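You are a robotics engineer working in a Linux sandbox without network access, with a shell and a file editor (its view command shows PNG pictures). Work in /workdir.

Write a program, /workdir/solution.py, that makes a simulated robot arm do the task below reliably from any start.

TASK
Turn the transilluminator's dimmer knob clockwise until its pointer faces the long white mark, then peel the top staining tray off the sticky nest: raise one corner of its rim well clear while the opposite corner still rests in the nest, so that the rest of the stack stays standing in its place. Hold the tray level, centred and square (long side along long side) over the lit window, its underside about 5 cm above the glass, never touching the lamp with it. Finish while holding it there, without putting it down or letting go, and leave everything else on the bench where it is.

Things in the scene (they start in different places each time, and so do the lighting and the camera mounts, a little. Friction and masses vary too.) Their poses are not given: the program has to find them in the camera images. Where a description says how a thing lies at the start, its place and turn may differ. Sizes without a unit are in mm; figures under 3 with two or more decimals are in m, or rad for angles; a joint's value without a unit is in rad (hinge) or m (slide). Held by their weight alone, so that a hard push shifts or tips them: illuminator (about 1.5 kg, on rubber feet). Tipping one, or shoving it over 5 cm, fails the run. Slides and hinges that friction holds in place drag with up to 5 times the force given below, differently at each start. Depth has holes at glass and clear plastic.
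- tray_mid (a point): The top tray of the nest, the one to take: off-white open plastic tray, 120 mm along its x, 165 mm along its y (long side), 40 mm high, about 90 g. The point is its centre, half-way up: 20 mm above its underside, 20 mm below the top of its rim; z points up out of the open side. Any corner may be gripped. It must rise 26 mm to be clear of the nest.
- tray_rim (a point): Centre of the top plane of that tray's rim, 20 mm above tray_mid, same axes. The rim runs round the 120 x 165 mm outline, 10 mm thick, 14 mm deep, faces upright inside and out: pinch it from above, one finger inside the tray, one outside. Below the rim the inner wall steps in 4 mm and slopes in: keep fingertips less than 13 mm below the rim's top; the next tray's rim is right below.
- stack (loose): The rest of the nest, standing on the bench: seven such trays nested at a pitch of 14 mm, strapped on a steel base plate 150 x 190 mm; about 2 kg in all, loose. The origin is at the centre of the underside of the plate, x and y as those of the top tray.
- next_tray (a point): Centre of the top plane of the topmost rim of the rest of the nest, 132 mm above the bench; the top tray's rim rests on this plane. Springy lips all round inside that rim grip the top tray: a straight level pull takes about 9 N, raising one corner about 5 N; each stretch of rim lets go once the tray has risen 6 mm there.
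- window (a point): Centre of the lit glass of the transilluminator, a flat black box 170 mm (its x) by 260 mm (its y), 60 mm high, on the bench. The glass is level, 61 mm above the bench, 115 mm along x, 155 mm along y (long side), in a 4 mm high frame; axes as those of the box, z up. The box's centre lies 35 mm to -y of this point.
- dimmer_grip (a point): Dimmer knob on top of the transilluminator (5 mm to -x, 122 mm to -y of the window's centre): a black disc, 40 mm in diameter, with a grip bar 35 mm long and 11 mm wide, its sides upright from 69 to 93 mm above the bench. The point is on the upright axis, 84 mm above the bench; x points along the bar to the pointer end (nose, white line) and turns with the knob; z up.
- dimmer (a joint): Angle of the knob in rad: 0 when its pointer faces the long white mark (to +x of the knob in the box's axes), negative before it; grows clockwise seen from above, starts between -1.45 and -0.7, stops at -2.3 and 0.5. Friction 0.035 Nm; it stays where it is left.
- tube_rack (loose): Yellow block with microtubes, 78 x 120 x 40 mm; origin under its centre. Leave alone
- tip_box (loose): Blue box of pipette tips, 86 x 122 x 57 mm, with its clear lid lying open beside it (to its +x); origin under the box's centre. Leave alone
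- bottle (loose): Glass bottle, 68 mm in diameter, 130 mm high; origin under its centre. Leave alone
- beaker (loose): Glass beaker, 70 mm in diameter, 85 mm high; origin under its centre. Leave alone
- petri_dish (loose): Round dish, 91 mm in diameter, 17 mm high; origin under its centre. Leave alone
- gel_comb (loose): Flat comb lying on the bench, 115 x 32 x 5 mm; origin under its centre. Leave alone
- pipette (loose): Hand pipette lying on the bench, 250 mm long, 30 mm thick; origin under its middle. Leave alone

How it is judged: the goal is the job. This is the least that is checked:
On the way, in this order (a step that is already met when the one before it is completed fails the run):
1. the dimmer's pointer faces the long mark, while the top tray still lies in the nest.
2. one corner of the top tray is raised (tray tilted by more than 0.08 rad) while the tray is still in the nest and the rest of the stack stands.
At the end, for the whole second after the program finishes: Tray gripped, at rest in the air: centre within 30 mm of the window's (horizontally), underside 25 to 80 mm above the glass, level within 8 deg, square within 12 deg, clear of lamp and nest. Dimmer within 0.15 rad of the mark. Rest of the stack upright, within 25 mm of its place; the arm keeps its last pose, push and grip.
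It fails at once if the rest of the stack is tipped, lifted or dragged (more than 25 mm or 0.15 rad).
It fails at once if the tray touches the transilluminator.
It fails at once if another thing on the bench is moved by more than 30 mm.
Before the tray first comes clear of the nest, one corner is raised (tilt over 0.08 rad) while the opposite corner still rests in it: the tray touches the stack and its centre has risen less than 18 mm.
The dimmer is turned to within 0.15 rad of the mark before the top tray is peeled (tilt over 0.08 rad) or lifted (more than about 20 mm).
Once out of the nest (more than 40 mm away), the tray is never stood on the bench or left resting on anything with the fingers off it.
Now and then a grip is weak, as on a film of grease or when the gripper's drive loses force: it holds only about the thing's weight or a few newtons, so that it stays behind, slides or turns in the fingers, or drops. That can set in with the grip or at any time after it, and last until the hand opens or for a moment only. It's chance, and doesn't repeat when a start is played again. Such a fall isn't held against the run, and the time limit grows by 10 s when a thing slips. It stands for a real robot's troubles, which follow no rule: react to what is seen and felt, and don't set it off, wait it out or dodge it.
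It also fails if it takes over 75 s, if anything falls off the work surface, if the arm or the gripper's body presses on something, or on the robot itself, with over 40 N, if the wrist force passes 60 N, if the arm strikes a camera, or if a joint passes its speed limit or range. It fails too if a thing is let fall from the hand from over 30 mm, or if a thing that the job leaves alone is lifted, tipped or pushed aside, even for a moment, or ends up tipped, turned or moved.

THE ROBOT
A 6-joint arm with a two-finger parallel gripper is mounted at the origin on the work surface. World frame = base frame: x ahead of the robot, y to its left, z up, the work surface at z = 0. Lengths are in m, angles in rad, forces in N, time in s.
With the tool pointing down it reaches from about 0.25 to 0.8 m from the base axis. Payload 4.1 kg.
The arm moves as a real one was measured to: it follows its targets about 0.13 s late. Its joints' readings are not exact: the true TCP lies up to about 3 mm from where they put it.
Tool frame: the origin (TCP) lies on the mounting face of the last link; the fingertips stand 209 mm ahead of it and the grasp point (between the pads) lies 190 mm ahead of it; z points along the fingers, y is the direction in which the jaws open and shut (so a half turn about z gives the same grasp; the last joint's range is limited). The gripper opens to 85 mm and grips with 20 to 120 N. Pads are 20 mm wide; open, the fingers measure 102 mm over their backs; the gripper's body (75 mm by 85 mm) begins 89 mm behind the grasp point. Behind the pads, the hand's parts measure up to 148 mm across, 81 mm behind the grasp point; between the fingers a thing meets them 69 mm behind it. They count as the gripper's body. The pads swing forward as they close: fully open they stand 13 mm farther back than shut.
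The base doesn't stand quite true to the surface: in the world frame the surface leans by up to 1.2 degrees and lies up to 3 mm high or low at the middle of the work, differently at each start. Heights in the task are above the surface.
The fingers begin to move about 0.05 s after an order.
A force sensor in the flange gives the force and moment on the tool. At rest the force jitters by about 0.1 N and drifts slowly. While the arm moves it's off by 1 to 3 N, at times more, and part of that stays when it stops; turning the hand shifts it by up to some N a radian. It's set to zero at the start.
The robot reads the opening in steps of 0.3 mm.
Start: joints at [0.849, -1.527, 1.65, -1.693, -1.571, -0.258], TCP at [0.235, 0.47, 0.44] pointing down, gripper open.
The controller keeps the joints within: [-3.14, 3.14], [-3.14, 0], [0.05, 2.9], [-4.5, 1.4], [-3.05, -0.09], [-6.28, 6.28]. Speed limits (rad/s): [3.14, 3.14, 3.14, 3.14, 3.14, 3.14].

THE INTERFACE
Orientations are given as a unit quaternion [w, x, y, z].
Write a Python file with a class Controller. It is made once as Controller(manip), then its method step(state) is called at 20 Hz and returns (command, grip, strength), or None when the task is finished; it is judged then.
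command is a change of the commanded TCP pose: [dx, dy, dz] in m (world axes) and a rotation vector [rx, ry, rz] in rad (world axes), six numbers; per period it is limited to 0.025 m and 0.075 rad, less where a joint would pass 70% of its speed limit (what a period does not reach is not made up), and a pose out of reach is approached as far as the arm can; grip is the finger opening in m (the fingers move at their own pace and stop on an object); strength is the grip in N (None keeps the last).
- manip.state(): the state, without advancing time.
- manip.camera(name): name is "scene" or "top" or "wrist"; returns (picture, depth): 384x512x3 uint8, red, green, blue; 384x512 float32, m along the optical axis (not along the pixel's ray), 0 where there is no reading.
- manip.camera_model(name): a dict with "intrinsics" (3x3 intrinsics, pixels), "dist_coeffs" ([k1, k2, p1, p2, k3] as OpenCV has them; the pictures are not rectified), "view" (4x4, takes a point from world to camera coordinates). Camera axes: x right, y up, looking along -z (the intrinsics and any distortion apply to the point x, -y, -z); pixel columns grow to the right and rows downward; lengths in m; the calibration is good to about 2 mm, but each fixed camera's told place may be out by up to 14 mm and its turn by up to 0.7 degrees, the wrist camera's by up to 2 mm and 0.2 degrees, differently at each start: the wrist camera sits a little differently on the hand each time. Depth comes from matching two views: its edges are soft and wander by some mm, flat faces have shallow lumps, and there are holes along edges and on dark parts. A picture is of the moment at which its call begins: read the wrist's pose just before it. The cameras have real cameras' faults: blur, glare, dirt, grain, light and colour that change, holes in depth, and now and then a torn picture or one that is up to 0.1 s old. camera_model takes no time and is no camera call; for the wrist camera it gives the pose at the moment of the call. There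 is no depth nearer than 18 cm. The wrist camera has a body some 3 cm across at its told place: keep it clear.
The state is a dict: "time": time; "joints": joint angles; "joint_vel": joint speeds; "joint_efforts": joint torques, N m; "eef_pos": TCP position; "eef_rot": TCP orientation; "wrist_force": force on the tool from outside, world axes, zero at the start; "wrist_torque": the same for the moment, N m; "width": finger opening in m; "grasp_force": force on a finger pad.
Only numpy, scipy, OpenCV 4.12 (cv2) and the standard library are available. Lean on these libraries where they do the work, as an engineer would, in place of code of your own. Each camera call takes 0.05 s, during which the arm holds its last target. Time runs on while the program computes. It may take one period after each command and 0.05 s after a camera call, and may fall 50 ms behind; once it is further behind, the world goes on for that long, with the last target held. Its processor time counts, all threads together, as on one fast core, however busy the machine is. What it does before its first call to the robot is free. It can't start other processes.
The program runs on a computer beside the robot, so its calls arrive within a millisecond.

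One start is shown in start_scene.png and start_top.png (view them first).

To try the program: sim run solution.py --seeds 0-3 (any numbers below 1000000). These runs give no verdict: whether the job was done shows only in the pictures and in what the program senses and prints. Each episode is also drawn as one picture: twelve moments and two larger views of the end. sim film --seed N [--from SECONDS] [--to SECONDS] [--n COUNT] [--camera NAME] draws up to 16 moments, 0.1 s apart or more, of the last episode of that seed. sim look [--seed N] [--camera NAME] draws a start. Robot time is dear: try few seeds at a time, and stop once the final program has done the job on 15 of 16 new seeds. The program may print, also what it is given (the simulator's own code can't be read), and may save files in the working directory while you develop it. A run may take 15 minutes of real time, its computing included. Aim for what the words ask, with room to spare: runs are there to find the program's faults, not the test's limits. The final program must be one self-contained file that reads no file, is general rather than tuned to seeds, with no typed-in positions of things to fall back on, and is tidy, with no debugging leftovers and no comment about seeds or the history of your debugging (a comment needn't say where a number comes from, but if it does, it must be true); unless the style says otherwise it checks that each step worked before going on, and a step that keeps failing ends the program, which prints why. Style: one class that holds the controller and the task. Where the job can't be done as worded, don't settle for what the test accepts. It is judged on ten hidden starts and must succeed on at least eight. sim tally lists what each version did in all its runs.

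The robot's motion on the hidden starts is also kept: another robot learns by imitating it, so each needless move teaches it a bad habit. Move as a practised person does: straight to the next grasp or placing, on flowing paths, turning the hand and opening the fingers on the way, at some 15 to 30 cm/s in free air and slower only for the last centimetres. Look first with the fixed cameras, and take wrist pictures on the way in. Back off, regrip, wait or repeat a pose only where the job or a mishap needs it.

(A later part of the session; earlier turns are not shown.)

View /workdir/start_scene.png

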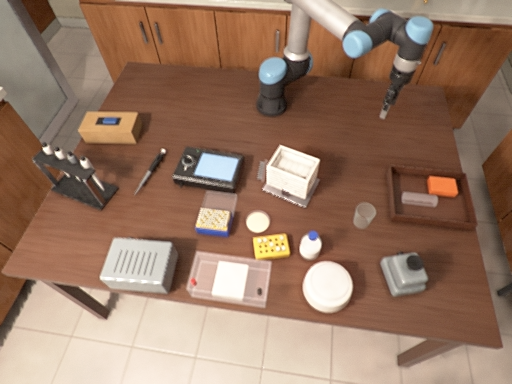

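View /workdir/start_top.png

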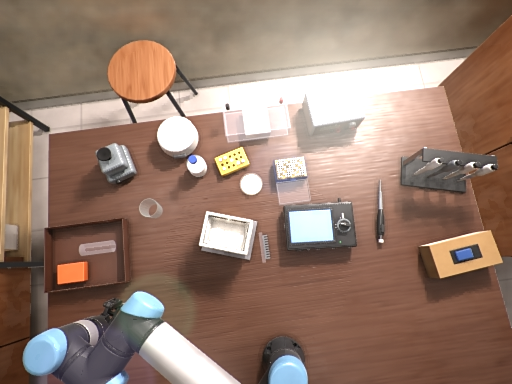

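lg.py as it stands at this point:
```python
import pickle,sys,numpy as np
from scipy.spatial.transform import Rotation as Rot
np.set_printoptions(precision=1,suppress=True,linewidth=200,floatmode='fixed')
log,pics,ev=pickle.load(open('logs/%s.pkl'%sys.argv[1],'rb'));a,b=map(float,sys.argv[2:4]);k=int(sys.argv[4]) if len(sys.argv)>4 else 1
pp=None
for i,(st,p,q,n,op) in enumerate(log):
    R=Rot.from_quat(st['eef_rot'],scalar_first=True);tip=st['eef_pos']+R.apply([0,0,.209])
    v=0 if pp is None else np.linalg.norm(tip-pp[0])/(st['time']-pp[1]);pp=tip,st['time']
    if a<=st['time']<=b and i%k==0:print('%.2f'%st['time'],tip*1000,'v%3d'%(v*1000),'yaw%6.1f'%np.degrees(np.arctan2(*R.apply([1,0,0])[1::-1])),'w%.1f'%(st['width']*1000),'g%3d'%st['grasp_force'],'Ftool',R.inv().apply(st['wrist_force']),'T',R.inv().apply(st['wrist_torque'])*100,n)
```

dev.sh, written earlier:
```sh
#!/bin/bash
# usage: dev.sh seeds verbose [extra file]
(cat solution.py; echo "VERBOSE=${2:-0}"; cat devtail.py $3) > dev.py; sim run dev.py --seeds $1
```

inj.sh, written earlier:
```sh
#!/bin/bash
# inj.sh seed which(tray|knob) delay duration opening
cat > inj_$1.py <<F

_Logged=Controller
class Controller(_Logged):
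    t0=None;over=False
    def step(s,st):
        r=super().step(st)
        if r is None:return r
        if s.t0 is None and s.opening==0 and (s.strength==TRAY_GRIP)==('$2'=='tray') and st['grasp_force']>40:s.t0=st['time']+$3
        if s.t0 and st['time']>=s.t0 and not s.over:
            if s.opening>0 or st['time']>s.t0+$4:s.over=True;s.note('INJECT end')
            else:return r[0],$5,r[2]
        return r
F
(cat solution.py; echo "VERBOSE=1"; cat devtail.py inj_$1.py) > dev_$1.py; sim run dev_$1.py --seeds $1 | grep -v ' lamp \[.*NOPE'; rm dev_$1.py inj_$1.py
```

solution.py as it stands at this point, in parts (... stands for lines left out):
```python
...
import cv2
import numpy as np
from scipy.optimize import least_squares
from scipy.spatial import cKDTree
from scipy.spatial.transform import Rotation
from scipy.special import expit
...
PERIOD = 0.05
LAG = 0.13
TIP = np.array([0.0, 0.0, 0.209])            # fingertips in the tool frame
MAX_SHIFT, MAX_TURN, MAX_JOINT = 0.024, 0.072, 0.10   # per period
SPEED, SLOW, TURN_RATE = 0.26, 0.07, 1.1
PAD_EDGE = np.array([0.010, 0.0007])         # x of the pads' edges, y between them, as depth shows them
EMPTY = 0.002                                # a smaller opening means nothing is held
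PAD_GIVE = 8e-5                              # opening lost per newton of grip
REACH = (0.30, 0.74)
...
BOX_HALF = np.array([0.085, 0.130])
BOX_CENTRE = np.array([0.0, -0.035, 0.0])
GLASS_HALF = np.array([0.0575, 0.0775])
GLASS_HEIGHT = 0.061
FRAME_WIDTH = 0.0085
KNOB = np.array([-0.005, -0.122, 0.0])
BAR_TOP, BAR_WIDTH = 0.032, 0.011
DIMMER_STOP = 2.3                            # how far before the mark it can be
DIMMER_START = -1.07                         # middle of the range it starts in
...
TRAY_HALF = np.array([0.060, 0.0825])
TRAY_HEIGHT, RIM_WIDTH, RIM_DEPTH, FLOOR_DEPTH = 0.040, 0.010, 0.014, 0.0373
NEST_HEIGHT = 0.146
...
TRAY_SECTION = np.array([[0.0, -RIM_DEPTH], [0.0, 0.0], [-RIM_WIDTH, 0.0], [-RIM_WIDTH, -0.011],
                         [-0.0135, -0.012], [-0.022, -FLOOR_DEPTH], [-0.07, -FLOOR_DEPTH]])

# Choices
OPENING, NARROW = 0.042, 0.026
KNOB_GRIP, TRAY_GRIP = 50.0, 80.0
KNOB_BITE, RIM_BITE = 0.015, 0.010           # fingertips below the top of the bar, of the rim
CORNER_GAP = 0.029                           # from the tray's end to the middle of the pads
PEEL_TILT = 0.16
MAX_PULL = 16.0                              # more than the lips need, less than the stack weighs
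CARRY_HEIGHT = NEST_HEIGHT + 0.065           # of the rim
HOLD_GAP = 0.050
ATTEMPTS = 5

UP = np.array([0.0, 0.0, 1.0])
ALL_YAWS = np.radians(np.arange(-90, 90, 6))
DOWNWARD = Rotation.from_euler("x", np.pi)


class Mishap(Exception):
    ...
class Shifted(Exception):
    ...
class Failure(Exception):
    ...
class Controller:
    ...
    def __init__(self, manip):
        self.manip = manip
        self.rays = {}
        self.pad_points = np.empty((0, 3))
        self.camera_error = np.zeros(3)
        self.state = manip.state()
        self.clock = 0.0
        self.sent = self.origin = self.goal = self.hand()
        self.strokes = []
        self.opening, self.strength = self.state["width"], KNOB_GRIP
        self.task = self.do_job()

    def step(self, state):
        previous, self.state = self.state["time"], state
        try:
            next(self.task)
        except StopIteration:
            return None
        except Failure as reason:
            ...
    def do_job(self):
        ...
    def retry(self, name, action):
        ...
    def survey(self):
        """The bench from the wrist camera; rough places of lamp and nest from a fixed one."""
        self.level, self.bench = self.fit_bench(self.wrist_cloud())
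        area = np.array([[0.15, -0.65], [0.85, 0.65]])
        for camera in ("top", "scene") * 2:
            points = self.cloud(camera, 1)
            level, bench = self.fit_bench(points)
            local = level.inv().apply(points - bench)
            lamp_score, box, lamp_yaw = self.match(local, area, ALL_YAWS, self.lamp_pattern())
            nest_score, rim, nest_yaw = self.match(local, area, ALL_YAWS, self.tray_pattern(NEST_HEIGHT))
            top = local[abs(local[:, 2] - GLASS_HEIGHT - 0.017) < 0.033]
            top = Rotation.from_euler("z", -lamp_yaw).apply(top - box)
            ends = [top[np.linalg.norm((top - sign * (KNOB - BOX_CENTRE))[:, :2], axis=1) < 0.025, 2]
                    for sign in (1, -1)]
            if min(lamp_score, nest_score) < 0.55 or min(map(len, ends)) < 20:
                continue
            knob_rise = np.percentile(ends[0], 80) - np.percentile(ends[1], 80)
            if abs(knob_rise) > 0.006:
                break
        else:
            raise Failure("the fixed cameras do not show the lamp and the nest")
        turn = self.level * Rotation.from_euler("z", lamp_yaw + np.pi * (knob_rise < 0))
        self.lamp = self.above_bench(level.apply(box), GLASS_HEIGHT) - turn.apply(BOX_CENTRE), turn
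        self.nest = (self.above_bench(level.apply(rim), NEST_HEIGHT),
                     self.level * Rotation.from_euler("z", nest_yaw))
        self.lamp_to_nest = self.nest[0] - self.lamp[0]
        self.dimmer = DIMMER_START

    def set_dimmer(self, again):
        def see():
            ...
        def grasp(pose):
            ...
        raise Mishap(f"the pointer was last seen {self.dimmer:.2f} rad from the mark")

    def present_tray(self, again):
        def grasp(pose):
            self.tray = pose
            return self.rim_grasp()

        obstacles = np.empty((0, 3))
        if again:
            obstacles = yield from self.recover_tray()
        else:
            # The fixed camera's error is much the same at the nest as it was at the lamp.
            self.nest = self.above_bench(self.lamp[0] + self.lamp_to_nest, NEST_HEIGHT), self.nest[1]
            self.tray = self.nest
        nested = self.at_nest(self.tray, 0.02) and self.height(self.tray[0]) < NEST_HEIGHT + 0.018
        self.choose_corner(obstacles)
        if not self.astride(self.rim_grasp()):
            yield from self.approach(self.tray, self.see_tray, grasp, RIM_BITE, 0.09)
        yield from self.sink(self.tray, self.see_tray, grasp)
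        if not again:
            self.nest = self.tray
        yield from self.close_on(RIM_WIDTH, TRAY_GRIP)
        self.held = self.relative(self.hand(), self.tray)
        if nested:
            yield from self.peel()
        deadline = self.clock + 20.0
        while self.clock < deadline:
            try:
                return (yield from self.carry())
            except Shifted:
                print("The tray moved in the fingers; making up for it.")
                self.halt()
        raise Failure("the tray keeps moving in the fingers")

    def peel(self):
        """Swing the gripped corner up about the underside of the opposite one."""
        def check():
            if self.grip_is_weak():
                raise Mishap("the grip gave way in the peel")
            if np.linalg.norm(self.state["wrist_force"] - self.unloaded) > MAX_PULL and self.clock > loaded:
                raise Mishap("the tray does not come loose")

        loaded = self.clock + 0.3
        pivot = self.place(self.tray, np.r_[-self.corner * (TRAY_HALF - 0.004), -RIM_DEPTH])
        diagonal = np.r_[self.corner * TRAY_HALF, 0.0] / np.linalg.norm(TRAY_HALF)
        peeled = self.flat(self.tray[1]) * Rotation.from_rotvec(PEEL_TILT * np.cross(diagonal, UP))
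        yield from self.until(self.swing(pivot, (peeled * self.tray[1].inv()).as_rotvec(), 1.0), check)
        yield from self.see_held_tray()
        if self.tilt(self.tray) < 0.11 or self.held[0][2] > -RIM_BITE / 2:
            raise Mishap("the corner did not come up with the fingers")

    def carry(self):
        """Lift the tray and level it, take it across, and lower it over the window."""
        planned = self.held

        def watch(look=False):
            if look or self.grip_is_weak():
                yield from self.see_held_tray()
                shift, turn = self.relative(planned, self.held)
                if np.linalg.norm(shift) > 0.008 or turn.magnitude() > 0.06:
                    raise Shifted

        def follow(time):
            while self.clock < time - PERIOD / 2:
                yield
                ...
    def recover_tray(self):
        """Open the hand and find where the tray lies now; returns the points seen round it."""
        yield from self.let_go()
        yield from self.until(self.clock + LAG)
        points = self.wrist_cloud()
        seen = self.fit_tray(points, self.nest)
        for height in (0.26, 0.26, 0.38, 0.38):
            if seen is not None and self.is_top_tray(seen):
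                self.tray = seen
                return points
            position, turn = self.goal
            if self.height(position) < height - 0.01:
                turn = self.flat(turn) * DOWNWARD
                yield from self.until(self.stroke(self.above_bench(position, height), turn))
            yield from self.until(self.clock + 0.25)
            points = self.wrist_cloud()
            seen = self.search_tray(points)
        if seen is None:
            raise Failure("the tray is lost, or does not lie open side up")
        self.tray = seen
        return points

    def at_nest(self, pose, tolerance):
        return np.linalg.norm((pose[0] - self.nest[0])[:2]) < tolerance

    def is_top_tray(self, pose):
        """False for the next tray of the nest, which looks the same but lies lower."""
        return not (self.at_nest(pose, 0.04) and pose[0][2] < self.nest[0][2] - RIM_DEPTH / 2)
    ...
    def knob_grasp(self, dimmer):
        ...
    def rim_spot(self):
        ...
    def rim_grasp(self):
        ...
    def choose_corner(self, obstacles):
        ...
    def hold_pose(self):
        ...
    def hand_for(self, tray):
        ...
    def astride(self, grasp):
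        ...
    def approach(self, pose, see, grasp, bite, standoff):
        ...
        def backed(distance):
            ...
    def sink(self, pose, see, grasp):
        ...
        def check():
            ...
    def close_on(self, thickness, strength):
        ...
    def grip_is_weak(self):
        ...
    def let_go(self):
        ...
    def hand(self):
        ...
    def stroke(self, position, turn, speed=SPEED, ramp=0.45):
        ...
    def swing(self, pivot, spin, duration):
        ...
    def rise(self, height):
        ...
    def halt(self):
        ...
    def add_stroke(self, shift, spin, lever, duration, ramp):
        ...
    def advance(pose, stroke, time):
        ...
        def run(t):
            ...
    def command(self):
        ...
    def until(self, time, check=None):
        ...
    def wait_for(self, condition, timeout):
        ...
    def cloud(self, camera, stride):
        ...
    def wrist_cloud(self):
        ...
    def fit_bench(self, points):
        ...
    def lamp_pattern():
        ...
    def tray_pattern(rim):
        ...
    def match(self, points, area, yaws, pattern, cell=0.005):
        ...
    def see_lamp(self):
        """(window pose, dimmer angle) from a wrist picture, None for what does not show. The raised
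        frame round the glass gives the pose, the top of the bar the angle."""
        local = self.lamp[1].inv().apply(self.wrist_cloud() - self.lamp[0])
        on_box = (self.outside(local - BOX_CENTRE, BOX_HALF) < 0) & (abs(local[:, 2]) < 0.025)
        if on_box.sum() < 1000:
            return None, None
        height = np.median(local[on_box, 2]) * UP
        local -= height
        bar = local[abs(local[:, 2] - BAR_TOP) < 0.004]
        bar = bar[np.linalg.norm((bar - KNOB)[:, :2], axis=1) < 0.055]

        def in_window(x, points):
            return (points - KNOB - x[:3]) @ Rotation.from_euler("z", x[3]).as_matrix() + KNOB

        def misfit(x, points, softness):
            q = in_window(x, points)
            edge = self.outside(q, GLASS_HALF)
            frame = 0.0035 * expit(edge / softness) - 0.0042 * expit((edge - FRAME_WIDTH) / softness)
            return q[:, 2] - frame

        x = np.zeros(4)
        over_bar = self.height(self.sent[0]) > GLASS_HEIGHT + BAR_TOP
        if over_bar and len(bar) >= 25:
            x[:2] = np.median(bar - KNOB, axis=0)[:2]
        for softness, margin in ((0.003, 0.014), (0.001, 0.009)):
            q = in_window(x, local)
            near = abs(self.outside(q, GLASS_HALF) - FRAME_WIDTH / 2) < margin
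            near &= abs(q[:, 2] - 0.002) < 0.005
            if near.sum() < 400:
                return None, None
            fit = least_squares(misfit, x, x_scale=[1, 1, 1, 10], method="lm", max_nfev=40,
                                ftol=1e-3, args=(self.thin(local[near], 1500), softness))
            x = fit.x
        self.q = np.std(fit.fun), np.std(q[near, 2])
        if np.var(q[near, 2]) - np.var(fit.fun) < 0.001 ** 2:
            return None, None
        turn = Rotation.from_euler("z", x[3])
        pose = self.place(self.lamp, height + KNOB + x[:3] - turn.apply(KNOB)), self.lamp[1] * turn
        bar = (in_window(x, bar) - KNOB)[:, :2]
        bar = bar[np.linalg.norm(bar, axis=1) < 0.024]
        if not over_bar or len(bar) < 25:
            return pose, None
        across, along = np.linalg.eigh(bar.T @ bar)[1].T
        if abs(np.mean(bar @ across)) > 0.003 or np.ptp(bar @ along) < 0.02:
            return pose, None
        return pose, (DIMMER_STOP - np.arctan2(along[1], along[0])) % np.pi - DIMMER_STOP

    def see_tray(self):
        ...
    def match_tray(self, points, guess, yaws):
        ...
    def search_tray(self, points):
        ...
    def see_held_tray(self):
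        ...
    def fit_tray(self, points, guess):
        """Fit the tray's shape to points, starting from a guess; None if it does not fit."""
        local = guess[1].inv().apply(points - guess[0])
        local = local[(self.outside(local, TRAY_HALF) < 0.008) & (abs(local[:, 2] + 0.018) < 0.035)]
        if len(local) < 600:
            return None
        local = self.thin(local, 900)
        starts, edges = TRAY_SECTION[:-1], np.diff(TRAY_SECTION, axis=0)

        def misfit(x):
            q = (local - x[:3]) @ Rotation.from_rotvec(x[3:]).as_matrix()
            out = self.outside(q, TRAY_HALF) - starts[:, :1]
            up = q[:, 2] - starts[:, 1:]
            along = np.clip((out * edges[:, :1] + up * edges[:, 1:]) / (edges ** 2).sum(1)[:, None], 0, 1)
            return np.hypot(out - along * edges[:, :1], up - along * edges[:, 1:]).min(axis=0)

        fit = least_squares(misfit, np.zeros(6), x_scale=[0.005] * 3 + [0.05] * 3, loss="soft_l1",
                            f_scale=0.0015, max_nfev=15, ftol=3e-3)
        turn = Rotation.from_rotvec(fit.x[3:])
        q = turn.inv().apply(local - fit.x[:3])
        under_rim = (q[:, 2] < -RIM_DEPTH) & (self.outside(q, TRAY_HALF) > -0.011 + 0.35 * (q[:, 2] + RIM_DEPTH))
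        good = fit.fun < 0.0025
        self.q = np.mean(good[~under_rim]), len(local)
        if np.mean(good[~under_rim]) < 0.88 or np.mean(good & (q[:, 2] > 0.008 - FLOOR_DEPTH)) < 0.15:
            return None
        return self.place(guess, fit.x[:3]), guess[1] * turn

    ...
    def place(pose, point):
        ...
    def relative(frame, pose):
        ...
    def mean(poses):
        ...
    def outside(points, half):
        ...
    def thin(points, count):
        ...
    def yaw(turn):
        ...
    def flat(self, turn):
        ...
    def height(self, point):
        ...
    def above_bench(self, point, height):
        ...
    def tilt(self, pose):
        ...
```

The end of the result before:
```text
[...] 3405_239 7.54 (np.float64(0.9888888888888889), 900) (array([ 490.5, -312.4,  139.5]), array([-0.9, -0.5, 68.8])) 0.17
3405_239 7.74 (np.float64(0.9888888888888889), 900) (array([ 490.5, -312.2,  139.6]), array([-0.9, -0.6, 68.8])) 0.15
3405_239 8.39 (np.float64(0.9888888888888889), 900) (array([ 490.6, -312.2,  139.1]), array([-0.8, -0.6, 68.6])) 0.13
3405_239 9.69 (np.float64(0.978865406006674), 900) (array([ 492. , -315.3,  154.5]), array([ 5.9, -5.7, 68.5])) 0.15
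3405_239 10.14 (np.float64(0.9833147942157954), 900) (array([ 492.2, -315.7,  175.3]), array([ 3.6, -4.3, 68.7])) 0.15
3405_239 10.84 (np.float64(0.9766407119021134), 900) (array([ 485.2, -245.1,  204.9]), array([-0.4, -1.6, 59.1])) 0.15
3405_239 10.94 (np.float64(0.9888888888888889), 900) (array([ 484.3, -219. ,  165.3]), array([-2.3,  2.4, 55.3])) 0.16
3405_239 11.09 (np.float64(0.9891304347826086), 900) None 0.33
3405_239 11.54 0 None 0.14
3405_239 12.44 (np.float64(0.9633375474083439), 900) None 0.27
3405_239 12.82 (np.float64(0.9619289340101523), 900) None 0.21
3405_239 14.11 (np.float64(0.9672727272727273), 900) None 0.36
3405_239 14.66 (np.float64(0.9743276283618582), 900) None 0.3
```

```bash
cd /workdir; f(){ ./inj.sh $@ | grep -v ' lamp \[' | awk '{if($2=="tray"&&$1<12.3)next;print}' | cut -c1-150 > out_$1.txt; }; f 2 tray 2.8 0.15 0.012; f 4 tray 3.7 .15 0.012; ./inj.sh 6 knob 0.4 9 0.017 | grep -v ' tray' > out_6.txt;  cat out_2.txt out_4.txt out_6.txt
```

```text
seed 2: ran (21.37 s, 0.42 s of it while the program computed)
  peaks (forces smoothed over 0.04 s; joint_speed as a share of its limit): {'wrist_N': 7.94, 'joint_speed': 0.35}
  printed:
    Mishap while taking the tray: the tray slipped out of the fingers
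    Done: the tray is held over the window.
    log 3488_300 camerr [-2.4  0.3  0. ] drift [-0. -0. -0.] w 3.4
    11.97 INJECT end
    12.57 tray - 0
    13.57 tray [331.1  60.6  37.8] h 38.5 [ 0.3 -0.7 10.2] inhand [ -47.2 -130.2  221.4] [ -0.3  -0.1 -84.8] 0.94
    15.03 tray [329.6  59.9  37.8] h 38.5 [ 0.6 -0.  10.2] inhand [ 53.2 -56.7  72.9] [  0.3   0.7 -90. ] 0.99
    15.22 tray [329.5  59.9  38. ] h 38.7 [ 0.7 -0.1 10.5] inhand [ 53.3 -56.   49.9] [  0.2   0.3 -89.6] 0.99
    15.43 tray [329.6  59.9  38. ] h 38.7 [ 0.6 -0.  10.7] inhand [ 53.5 -55.   27. ] [ -0.1   0.1 -89.6] 0.98
    16.07 tray [329.6  60.   38. ] h 38.7 [ 0.4 -0.2  9.8] inhand [ 53.5 -54.9  -9.7] [ -0.2  -0.1 -90.8] 0.98
    17.88 tray [329.4  59.9 187.9] h 188.6 [ 0.6 -0.8 10.5] inhand [ 53.6 -55.2  -9.8] [ -0.2  -0.3 -90.1] 0.98
    18.88 tray [435.7 164.6 212.8] h 211.2 [ 0.7 -0.6 12.5] inhand [ 53.6 -55.1  -9.7] [ -0.1  -0.1 -90.1] 0.99
    20.07 tray [505.8 234.7 151.8] h 148.7 [ 0.5 -0.7 14. ] inhand [ 53.6 -55.   -9.6] [ -0.2  -0.2 -90. ] 0.98
seed 2 drawn, picture: /workdir/pics/film_48_2.png
1 run
seed 4: ran (29.2 s, 0.6 s of it while the program computed)
  peaks (forces smoothed over 0.04 s; joint_speed as a share of its limit): {'wrist_N': 6.42, 'joint_speed': 0.35}
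  printed:
    Mishap while taking the tray: the tray slipped out of the fingers
    The tray moved in the fingers; making up for it.
    Mishap while taking the tray: the tray slipped out of the fingers
    The tray moved in the fingers; making up for it.
    Mishap while taking the tray: the tray slipped out of the fingers
    Done: the tray is held over the window.
    log 3521_244 camerr [-0.7 -0.6  0. ] drift [-0.  -0.  -0.1] w 3.4
    12.66 tray [487.5 268.6 187.9] h 185.6 [-0.1  0.6 14.4] inhand [53.5 55.5 -9.6] [ 0.2 -0.3 90. ] 0.99
    12.76 tray [487.7 269.9 175.7] h 173.4 [ 0.1  0.4 14.7] inhand [53.6 55.3 -7.5] [ 0.4 -0.6 90.3] 0.98
    12.76 INJECT end
    12.86 tray - 0.85
    12.86 tray - 0.85
    12.86 tray - 0.8
    12.86 tray [492.1 285.8 108.2] h 106.1 [-5.1  2.3 15. ] inhand [39.4 46.3 50. ] [-4.9  1.3 90.7] 0.98
    12.86 tray [492.3 285.6 108.2] h 106.0 [-5.3  2.1 14.8] inhand [39.6 46.2 50.1] [-5.   1.1 90.5] 0.97
    12.92 tray [492.4 285.9 108.1] h 105.9 [-5.2  2.2 15. ] inhand [39.3 46.  50.2] [-4.9  1.2 90.6] 0.99
    13.37 tray - 0
    14.62 tray [496.2 285.8 101.3] h 99.2 [ 0.1  0.6 15.9] inhand [ 40.3  41.7 160.8] [ 0.2  0.  91.5] 0.98
    15.32 tray [495.9 285.8 101.5] h 99.3 [-0.1  0.8 16. ] inhand [52.1 54.  79.6] [-0.1  0.1 90.3] 0.99
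    15.53 tray [495.9 285.9  91.1] h 89.0 [-0.2  0.7 16.1] inhand [53.2 55.1 63.5] [-0.2  0.1 90.1] 0.98
    15.72 tray [496.1 285.8 101.6] h 99.5 [-0.2  0.8 15.7] inhand [53.6 54.9 29.6] [-0.1  0.1 89.6] 0.98
    16.38 tray [495.8 286.  101.7] h 99.6 [-0.1  0.9 15.8] inhand [53.2 55.1 -9.9] [ 0.1  0.1 90. ] 1.0
    16.88 tray [495.6 285.6 102. ] h 99.9 [ 0.   0.6 16.1] inhand [53.6 55.4 -9.7] [ 0.2 -0.2 90.2] 0.99
    16.98 tray [495.5 285.8 101.7] h 99.6 [-0.   0.8 16.2] inhand [53.4 55.4 -7.2] [ 0.1 -0.  90.3] 0.99
    17.07 tray [495.5 285.6 101.8] h 99.7 [ 0.   0.5 16.1] inhand [53.5 55.3 -1.6] [ 0.2 -0.3 90.3] 0.98
    17.52 tray - 0
    18.88 tray [495.8 285.2 101.3] h 99.2 [ 0.   0.8 16.7] inhand [ 53.7  53.7 160.7] [ 0.1  0.2 90.9] 0.98
    19.78 tray [489.  283.6  92.7] h 90.5 [-0.   0.5 16.2] inhand [ 53.1 -41.3  86.2] [-0.1 -0.3 89.6] 0.99
    19.98 tray [495.  285.4 101.5] h 99.4 [-0.1 -0.3 16. ] inhand [ 53.2 -55.3  52.1] [-0.1 -1.  89.4] 0.98
    20.18 tray [495.1 285.7 101.7] h 99.5 [-0.2  0.2 16.2] inhand [ 53.2 -58.8  26.8] [-0.1 -0.1 89.9] 0.99
    20.83 tray [494.7 285.7 101.8] h 99.7 [-0.1  0.3 15.7] inhand [ 53.2 -54.8 -10. ] [ 0.1  0.4 89.6] 0.99
    21.33 tray [494.2 285.7 102. ] h 99.8 [ 0.3  0.4 15.8] inhand [ 53.1 -54.3  -9.7] [ 0.4  0.5 89.7] 0.98
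    21.43 tray [494.3 285.9 101.8] h 99.7 [ 0.1  0.2 15.8] inhand [ 52.9 -54.4  -7.2] [ 0.2  0.2 89.7] 0.98
    21.53 tray [494.3 285.9 101.9] h 99.8 [ 0.1  0.3 16. ] inhand [ 53.  -54.4  -1.6] [ 0.2  0.4 89.9] 0.98
    21.98 tray - 0
    23.35 tray [494.9 285.5 101.6] h 99.5 [-0.1  0.3 16.2] inhand [ 53.2 -56.4 160.4] [-0.  -0.3 90.1] 0.99
    24.3 tray [494.7 285.4 101.5] h 99.4 [-0.2  0.9 16.4] inhand [53.5 51.3 75.1] [-0.   0.5 90.3] 0.99
    24.5 tray [494.7 285.4 101.4] h 99.3 [-0.1  0.9 16.5] inhand [53.5 55.  53.1] [ 0.   0.3 90.2] 0.99
    24.7 tray [494.4 285.3  97.3] h 95.2 [-0.2  0.7 16.6] inhand [53.4 55.3 33.9] [ 0.  -0.2 90.2] 0.99
    25.35 tray [494.5 285.6 101.7] h 99.6 [-0.1  0.8 16.4] inhand [ 53.2  55.1 -10. ] [ 0.1 -0.1 89.9] 0.99
    26.65 tray [494.3 285.3 186.7] h 184.5 [ 0.   0.5 16.6] inhand [53.5 55.5 -9.8] [ 0.2 -0.3 90.1] 0.99
    26.7 tray [494.3 285.5 192.7] h 190.5 [ 0.   0.4 16.8] inhand [53.3 55.5 -9.9] [ 0.2 -0.3 90.3] 0.99
    27.9 tray [487.9 270.3 152.1] h 149.9 [-0.2  0.7 14.4] inhand [53.6 55.5 -9.9] [ 0.2 -0.2 90.1] 0.99
seed 4 drawn, picture: /workdir/pics/film_49_4.png
1 run
seed 6: ran (20.36 s, 0.21 s of it while the program computed)
  peaks (forces smoothed over 0.04 s; joint_speed as a share of its limit): {'wrist_N': 5.89, 'joint_speed': 0.37}
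  printed:
    Mishap while setting the dimmer: the pointer was last seen -0.29 rad from the mark
    log 3902_152 camerr [-1.1  0.3  0. ] drift [-0.1 -0.  -0.1] w 3.4
    2.51 lamp [544.6 157.   65.2] 10.6 -75.2 [ 9. 17.]
    2.71 lamp [545.1 157.2  65.2] 10.7 -76.3 [ 9. 17.]
    2.91 lamp [545.  157.3  65.3] 10.7 -79.4 [ 8. 17.]
    3.66 lamp [545.1 157.5  65.3] 10.7 None [ 8. 17.]
    5.61 INJECT end
    6.06 lamp [544.5 157.5  65.5] 10.7 -16.4 [ 8. 17.]
    6.16 lamp [544.5 157.5  65.5] 10.7 -15.9 [ 8. 17.]
    6.26 lamp [544.6 157.4  65.5] 10.8 -16.8 [ 8. 17.]
    6.36 lamp [545.1 157.6  65.4] 10.9 -17.0 [ 8. 17.]
    6.46 lamp [544.7 157.6  65.3] 10.7 -16.8 [ 9. 16.]
    7.31 lamp [544.7 157.2  65.3] 10.7 -15.4 [ 9. 17.]
    7.51 lamp [544.8 157.6  65.3] 10.8 -16.4 [ 9. 17.]
    7.71 lamp [544.4 157.5  55.9] 11.0 -17.3 [ 9. 17.]
    8.46 lamp [544.6 157.7  65.5] 10.8 None [ 8. 17.]
    9.91 lamp [544.4 157.8  69.9] 10.7 -0.5 [ 8. 17.]
seed 6 drawn, picture: /workdir/pics/film_50_6.png
1 run
```

```bash
cd /workdir; python3 lg.py 3521_244 16.3 17.3 | cut -c1-125; python3 lg.py 3521_244 20.9 21.6 | cut -c1-125
```

```text
16.32 [534.1 352.2  90.9] v  7 yaw -74.1 w26.1 g  0 Ftool [-3.1 -4.0 -0.1] T [ 14.1 -10.5   6.2] present_tray/close_on/wait_f
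16.43 [534.1 352.2  90.7] v  2 yaw -74.1 w26.1 g  0 Ftool [-3.1 -3.9 -0.5] T [ 14.5 -10.7   5.9] present_tray/close_on/wait_f
16.48 [534.2 352.2  90.6] v  0 yaw -74.1 w20.1 g  0 Ftool [-3.1 -4.0 -0.6] T [ 14.9 -10.5   7.5] present_tray/close_on/wait_f
16.52 [534.2 352.2  90.6] v  0 yaw -74.1 w12.6 g  0 Ftool [-3.1 -4.0 -0.7] T [ 13.9 -11.5   5.7] present_tray/close_on/wait_f
16.57 [534.2 352.3  90.7] v  2 yaw -74.1 w5.9 g 49 Ftool [-3.1 -3.8 -4.3] T [-12.6 -10.0   6.4] present_tray/close_on/wait_fo
16.62 [534.3 352.3  90.9] v  3 yaw -74.1 w3.4 g 81 Ftool [-3.2 -4.0 -3.3] T [-7.3 -8.7  7.5] present_tray/carry/follow
16.68 [534.3 352.3  90.9] v  0 yaw -74.1 w3.4 g 81 Ftool [-3.2 -3.8 -3.5] T [-4.7 -9.2  8.3] present_tray/carry/follow
16.73 [534.3 352.3  90.9] v  0 yaw -74.1 w3.4 g 81 Ftool [-3.2 -4.0 -2.7] T [-2.1 -9.0  8.0] present_tray/carry/follow
16.77 [534.2 352.3  91.1] v  3 yaw -74.1 w3.4 g 81 Ftool [-3.5 -4.2 -1.1] T [ 10.2 -10.4   7.8] present_tray/carry/follow
16.82 [534.1 352.2  91.4] v  7 yaw -74.1 w9.5 g  7 Ftool [-3.4 -4.1  0.6] T [ 14.8 -10.4   5.6] present_tray/carry/follow
16.93 [534.1 352.2  93.6] v 21 yaw -74.1 w9.5 g  4 Ftool [-3.6 -4.7  1.1] T [ 21.9 -13.2   5.6] present_tray/carry/follow
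17.02 [534.1 352.2  99.3] v 57 yaw -74.1 w9.5 g  4 Ftool [-3.9 -5.3  1.5] T [ 18.3 -11.2   7.6] present_tray/carry/follow
17.12 [534.3 352.3 108.8] v 95 yaw -74.1 w0.5 g  0 Ftool [-3.5 -4.1 -0.7] T [ 17.1 -10.6   6.1] present_tray/recover_tray/let
17.18 [534.4 352.3 111.7] v 57 yaw -74.1 w0.0 g  0 Ftool [-3.5 -4.0 -0.5] T [ 15.2 -11.7   5.7] present_tray/recover_tray/let
17.23 [534.4 352.3 113.0] v 26 yaw -74.1 w5.9 g  0 Ftool [-2.9 -4.8  0.2] T [16.6 -9.4  5.6] present_tray/recover_tray/let_go
17.27 [534.3 352.3 113.6] v 11 yaw -74.1 w13.4 g  0 Ftool [-3.1 -4.5  0.2] T [ 15.4 -12.4   5.5] present_tray/recover_tray/le
20.93 [427.4 321.7  91.4] v  0 yaw -73.9 w20.1 g  0 Ftool [-3.5 -4.3 -0.6] T [ 12.8 -11.1   6.3] present_tray/close_on/wait_f
20.98 [427.4 321.7  91.4] v  0 yaw -73.9 w12.6 g  0 Ftool [-3.6 -4.3 -0.9] T [ 12.3 -11.3   6.3] present_tray/close_on/wait_f
21.03 [427.4 321.7  91.4] v  1 yaw -73.9 w5.9 g 50 Ftool [-3.8 -2.8 -5.5] T [-17.3 -10.8   8.3] present_tray/close_on/wait_fo
21.08 [427.6 321.7  91.6] v  4 yaw -73.9 w3.4 g 82 Ftool [-3.6 -3.2 -3.4] T [ -2.4 -11.1   7.5] present_tray/carry/follow
21.13 [427.6 321.7  91.6] v  0 yaw -73.9 w3.4 g 82 Ftool [-3.8 -3.3 -3.8] T [  0.8 -11.2   5.7] present_tray/carry/follow
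21.18 [427.6 321.7  91.6] v  0 yaw -73.9 w3.4 g 81 Ftool [-2.9 -3.0 -4.1] T [-15.0   2.8   7.8] present_tray/carry/follow
21.23 [427.5 321.7  91.7] v  2 yaw -73.9 w3.4 g 81 Ftool [-3.4 -4.0 -0.5] T [11.4 -9.3  7.4] present_tray/carry/follow
21.28 [427.4 321.6  92.1] v  8 yaw -73.9 w9.5 g  5 Ftool [-3.9 -4.1  0.4] T [  7.6 -12.5   5.1] present_tray/carry/follow
21.38 [427.4 321.6  94.4] v 22 yaw -73.9 w10.1 g  1 Ftool [-3.7 -4.8  1.0] T [ 16.8 -12.8   7.1] present_tray/carry/follow
21.48 [427.4 321.7 100.1] v 57 yaw -73.9 w9.8 g  1 Ftool [-4.0 -4.7  1.0] T [ 20.0 -10.9   7.3] present_tray/carry/follow
21.58 [427.6 321.7 109.6] v 94 yaw -73.9 w0.8 g  0 Ftool [-4.3 -3.8 -1.5] T [ 14.9 -12.3   8.0] present_tray/recover_tray/let
```

```bash
cd /workdir; python3 - <<'E'
s=open('solution.py').read()
def rep(a,b):
    global s
    assert s.count(a)==1,a
    s=s.replace(a,b)
def between(a,b,new):
    global s
    i=s.index(a);j=s.index(b,i);s=s[:i]+new+s[j:]
rep("        self.q = np.std(fit.fun), np.std(q[near, 2])\n","")
rep("        self.q = np.mean(good[~under_rim]), len(local)\n","")
rep("MAX_PULL = 16.0                              # more than the lips need, less than the stack weighs","MAX_PULL = 12.0                              # more than the lips need, less than the stack weighs")
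rep("ATTEMPTS = 5","ATTEMPTS = 6")
between('''        obstacles = np.empty((0, 3))
        if again:''','''        deadline = self.clock + 20.0''','''        if again:
            obstacles = yield from self.recover_tray()
        else:
            # The fixed camera's error is much the same at the nest as it was at the lamp.
            self.nest = self.above_bench(self.lamp[0] + self.lamp_to_nest, NEST_HEIGHT), self.nest[1]
            self.tray = self.nest
            obstacles = np.empty((0, 3))
        self.choose_corner(obstacles)
        if not self.astride(self.rim_grasp()):
            yield from self.approach(self.tray, self.see_tray, grasp, RIM_BITE, 0.09)
        yield from self.sink(self.tray, self.see_tray, grasp)
        if self.resting is None:
            self.nest = self.tray
        self.resting = self.tray
        yield from self.close_on(RIM_WIDTH, TRAY_GRIP)
        self.held = self.relative(self.hand(), self.tray)
        if self.at_nest(self.tray, 0.02) and abs(self.tray[0][2] - self.nest[0][2]) < 0.018:
            yield from self.peel()
''')
rep('''            if np.linalg.norm(self.state["wrist_force"] - self.unloaded) > MAX_PULL and self.clock > loaded:''','''            if (self.unloaded - self.state["wrist_force"])[2] > MAX_PULL:''')
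rep("        loaded = self.clock + 0.3\n","")
rep('''        def watch(look=False):
''','''        def watch(look=False):
            lift = np.linalg.norm(self.place(self.sent, self.held[0]) - self.resting[0])
            if self.grip_is_weak() and lift < 0.024:
                raise Mishap("the grip gave way as the lift began")
''')
between('''        seen = self.fit_tray(points, self.nest)''','''    def at_nest(''','''        seen = self.fit_tray(points, self.resting or self.nest)
        heights = [0.26, 0.26, 0.38, 0.38]
        while seen is None or not self.is_top_tray(seen):
            if not heights:
                raise Failure("the tray is lost, or does not lie open side up")
            position, turn = self.goal
            height = max(heights.pop(0), self.height(position))
            end = self.stroke(self.above_bench(position, height), self.flat(turn) * DOWNWARD)
            yield from self.until(end + 2 * LAG)
            points = self.wrist_cloud()
            seen = self.search_tray(points)
        self.tray = seen
        return points

''')
between('''        self.manip = manip''','''    def step(''','''        self.manip = manip
        self.state = manip.state()
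        self.clock = 0.0
        self.strokes = []
        self.sent = self.origin = self.goal = self.hand()   # last command; start and end of the strokes
        self.opening, self.strength = self.state["width"], KNOB_GRIP
        self.unloaded = np.zeros(3)                         # wrist force before the fingers closed
        self.rays = {}
        self.pad_points = np.empty((0, 3))
        self.camera_error = np.zeros(3)
        self.level = self.bench = None                      # the bench's lean, and a point on it
        self.lamp = self.lamp_to_nest = None                # pose of the window; rough way on to the nest
        self.dimmer = DIMMER_START
        self.nest = self.resting = self.tray = None         # the rim at first, when last gripped, and now
        self.corner = self.held = None                      # gripped corner's signs; the rim in the hand
        self.task = self.do_job()

''')
rep("        self.lamp_to_nest = self.nest[0] - self.lamp[0]\n        self.dimmer = DIMMER_START\n","        self.lamp_to_nest = self.nest[0] - self.lamp[0]\n")
open('solution.py','w').write(s)
s=open('devtail.py').read()
rep("            _pk.dump(","            try:s.audit()\n            except Exception as x:print('audit',repr(x))\n            _pk.dump(")
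s+='''    def audit(s):
        a=np.array([[0.15,-0.65],[0.85,0.65]]);Y=np.radians(np.arange(-90,90,2))
        def loc():
            P=s.cloud('scene',1);l,b=s.fit_bench(P);return l.inv().apply(P-b)
        L=loc()
        def near(p):return np.array([p[:2]-.17,p[:2]+.17])
        y0=s.yaw(s.nest[1]);n=s.match(L,near(s.nest[0]),y0+np.radians(np.arange(-10,11,2)),s.tray_pattern(.132),.005)
        y1=s.yaw(s.lamp[1]);t=s.match(L,near(s.lamp[0]),y1+np.radians(np.arange(-10,11,2)),s.tray_pattern(.151),.005)
        off=(t[1]-n[1])[:2]-(s.lamp[0]-s.nest[0])[:2]
        q=Rotation.from_euler('z',-t[2]).apply(L-t[1]);fl=np.median(q[(abs(q[:,0])<.025)&(abs(q[:,1])<.045)&(q[:,2]>.08)&(q[:,2]<.15),2])
        pull=max([ (s.unloaded-st['wrist_force'])[2] for st,_,_,ph,_ in s.log if 'peel' in ph][-20:] or [0])
        print('audit: nest score %.2f dyaw %.0f | tray score %.2f dyaw %.0f off'%(n[0],np.degrees(n[2]-y0),t[0],np.degrees(t[2]-y1)),off*1000,'gap %.0f'%((fl-.0027-.061)*1000),'dimmer %.3f pull %.1f'%(s.dimmer,pull))
'''
open('devtail.py','w').write(s)
E
awk 'length>110{print FILENAME": "FNR}' solution.py; ./dev.sh 100-111 0 | grep -v drawn
```

```text
solution.py: 689
seed 100: ran (16.94 s, 0.19 s of it while the program computed)
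  peaks (forces smoothed over 0.04 s; joint_speed as a share of its limit): {'wrist_N': 8.29, 'joint_speed': 0.37}
  printed:
    Done: the tray is held over the window.
    audit: nest score 0.79 dyaw 0 | tray score 0.55 dyaw 2 off [-10.   5.] gap 46 dimmer -0.013 pull 2.5
    log 3798_30 camerr [-2.3 -0.8  0. ] drift [-0.1  0.1 -0.1] w 3.4
seed 101: ran (15.02 s, 0.22 s of it while the program computed)
  peaks (forces smoothed over 0.04 s; joint_speed as a share of its limit): {'wrist_N': 11.55, 'joint_speed': 0.35}
  printed:
    Done: the tray is held over the window.
    audit: nest score 0.65 dyaw -2 | tray score 0.18 dyaw 0 off [-5.  5.] gap 49 dimmer -0.030 pull 2.9
    log 3263_344 camerr [-1.7 -0.4  0. ] drift [-0.  -0.  -0.1] w 3.4
seed 102: ran (15.44 s, 0.24 s of it while the program computed)
  peaks (forces smoothed over 0.04 s; joint_speed as a share of its limit): {'wrist_N': 6.18, 'joint_speed': 0.35}
  printed:
    Done: the tray is held over the window.
    audit: nest score 0.70 dyaw 0 | tray score 0.25 dyaw 0 off [-5. -5.] gap 48 dimmer -0.018 pull 2.7
    log 3506_-4 camerr [-0.3 -0.3  0. ] drift [-0.   0.  -0.1] w 3.4
seed 103: ran (16.42 s, 0.17 s of it while the program computed)
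  peaks (forces smoothed over 0.04 s; joint_speed as a share of its limit): {'wrist_N': 4.84, 'joint_speed': 0.36}
  printed:
    Done: the tray is held over the window.
    audit: nest score 0.75 dyaw 2 | tray score 0.26 dyaw -2 off [-10.   0.] gap 50 dimmer -0.005 pull 2.5
    log 3458_251 camerr [-2.   0.7  0. ] drift [-0.   0.  -0.1] w 3.4
seed 104: ran (16.6 s, 0.3 s of it while the program computed)
  peaks (forces smoothed over 0.04 s; joint_speed as a share of its limit): {'wrist_N': 11.73, 'joint_speed': 0.35}
  printed:
    Done: the tray is held over the window.
    audit: nest score 0.74 dyaw 0 | tray score 0.53 dyaw 0 off [-5.  0.] gap 49 dimmer -0.005 pull 2.9
    log 3815_171 camerr [-2.1 -1.6  0. ] drift [-0.1  0.  -0.1] w 3.4
seed 105: ran (17.62 s, 0.27 s of it while the program computed)
  peaks (forces smoothed over 0.04 s; joint_speed as a share of its limit): {'wrist_N': 9.92, 'joint_speed': 0.4}
  printed:
    Done: the tray is held over the window.
    audit: nest score 0.68 dyaw 4 | tray score 0.52 dyaw -2 off [-5. -5.] gap 50 dimmer 0.018 pull 3.4
    log 3596_442 camerr [-0.5  1.   0. ] drift [-0.1  0.1 -0.1] w 3.4
seed 106: ran (22.24 s, 0.29 s of it while the program computed)
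  peaks (forces smoothed over 0.04 s; joint_speed as a share of its limit): {'wrist_N': 5.88, 'joint_speed': 0.35}
  printed:
    Mishap while taking the tray: the grip gave way in the peel
    Mishap while taking the tray: the grip gave way in the peel
    Mishap while taking the tray: the grip gave way in the peel
    Done: the tray is held over the window.
    audit: nest score 0.82 dyaw 2 | tray score 0.30 dyaw -2 off [-5.  0.] gap 51 dimmer 0.017 pull 1.6
    log 3290_-94 camerr [-0.9 -0.7  0. ] drift [-0.   0.  -0.1] w 3.4
seed 107: ran (18.42 s, 0.32 s of it while the program computed)
  peaks (forces smoothed over 0.04 s; joint_speed as a share of its limit): {'wrist_N': 11.36, 'joint_speed': 0.35}
  printed:
    Mishap while taking the tray: the grip gave way in the peel
    Done: the tray is held over the window.
    audit: nest score 0.67 dyaw 0 | tray score 0.21 dyaw -2 off [-10.   5.] gap 51 dimmer -0.011 pull 2.4
    log 3475_224 camerr [-0.3 -0.1  0. ] drift [-0.   0.  -0.1] w 3.4
seed 108: ran (16.92 s, 0.27 s of it while the program computed)
  peaks (forces smoothed over 0.04 s; joint_speed as a share of its limit): {'wrist_N': 9.06, 'joint_speed': 0.37}
  printed:
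    Done: the tray is held over the window.
    audit: nest score 0.73 dyaw 4 | tray score 0.19 dyaw -2 off [-10. -10.] gap 50 dimmer -0.008 pull 2.2
    log 3497_179 camerr [-2.8 -0.8  0. ] drift [-0.   0.  -0.1] w 3.4
seed 109: ran (17.73 s, 0.28 s of it while the program computed)
  peaks (forces smoothed over 0.04 s; joint_speed as a share of its limit): {'wrist_N': 6.12, 'joint_speed': 0.35}
  printed:
    Done: the tray is held over the window.
    audit: nest score 0.82 dyaw 2 | tray score 0.52 dyaw 0 off [-5. -0.] gap 51 dimmer -0.003 pull 3.1
    log 3439_630 camerr [-0.7  1.1  0. ] drift [-0.   0.  -0.1] w 3.4
seed 110: ran (14.79 s, 0.24 s of it while the program computed)
  peaks (forces smoothed over 0.04 s; joint_speed as a share of its limit): {'wrist_N': 10.46, 'joint_speed': 0.35}
  printed:
    Done: the tray is held over the window.
    audit: nest score 0.67 dyaw 0 | tray score 0.21 dyaw -6 off [5. 5.] gap 50 dimmer -0.019 pull 2.4
    log 3233_374 camerr [-2.8 -0.8  0. ] drift [-0.  -0.  -0.1] w 3.4
seed 111: ran (15.37 s, 0.23 s of it while the program computed)
  peaks (forces smoothed over 0.04 s; joint_speed as a share of its limit): {'wrist_N': 8.3, 'joint_speed': 0.35}
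  printed:
    Done: the tray is held over the window.
    audit: nest score 0.71 dyaw 0 | tray score 0.22 dyaw -2 off [0. 0.] gap 51 dimmer -0.015 pull 1.7
    log 3819_419 camerr [-2.  -0.4  0. ] drift [-0.  -0.  -0.1] w 3.4
12 run
```

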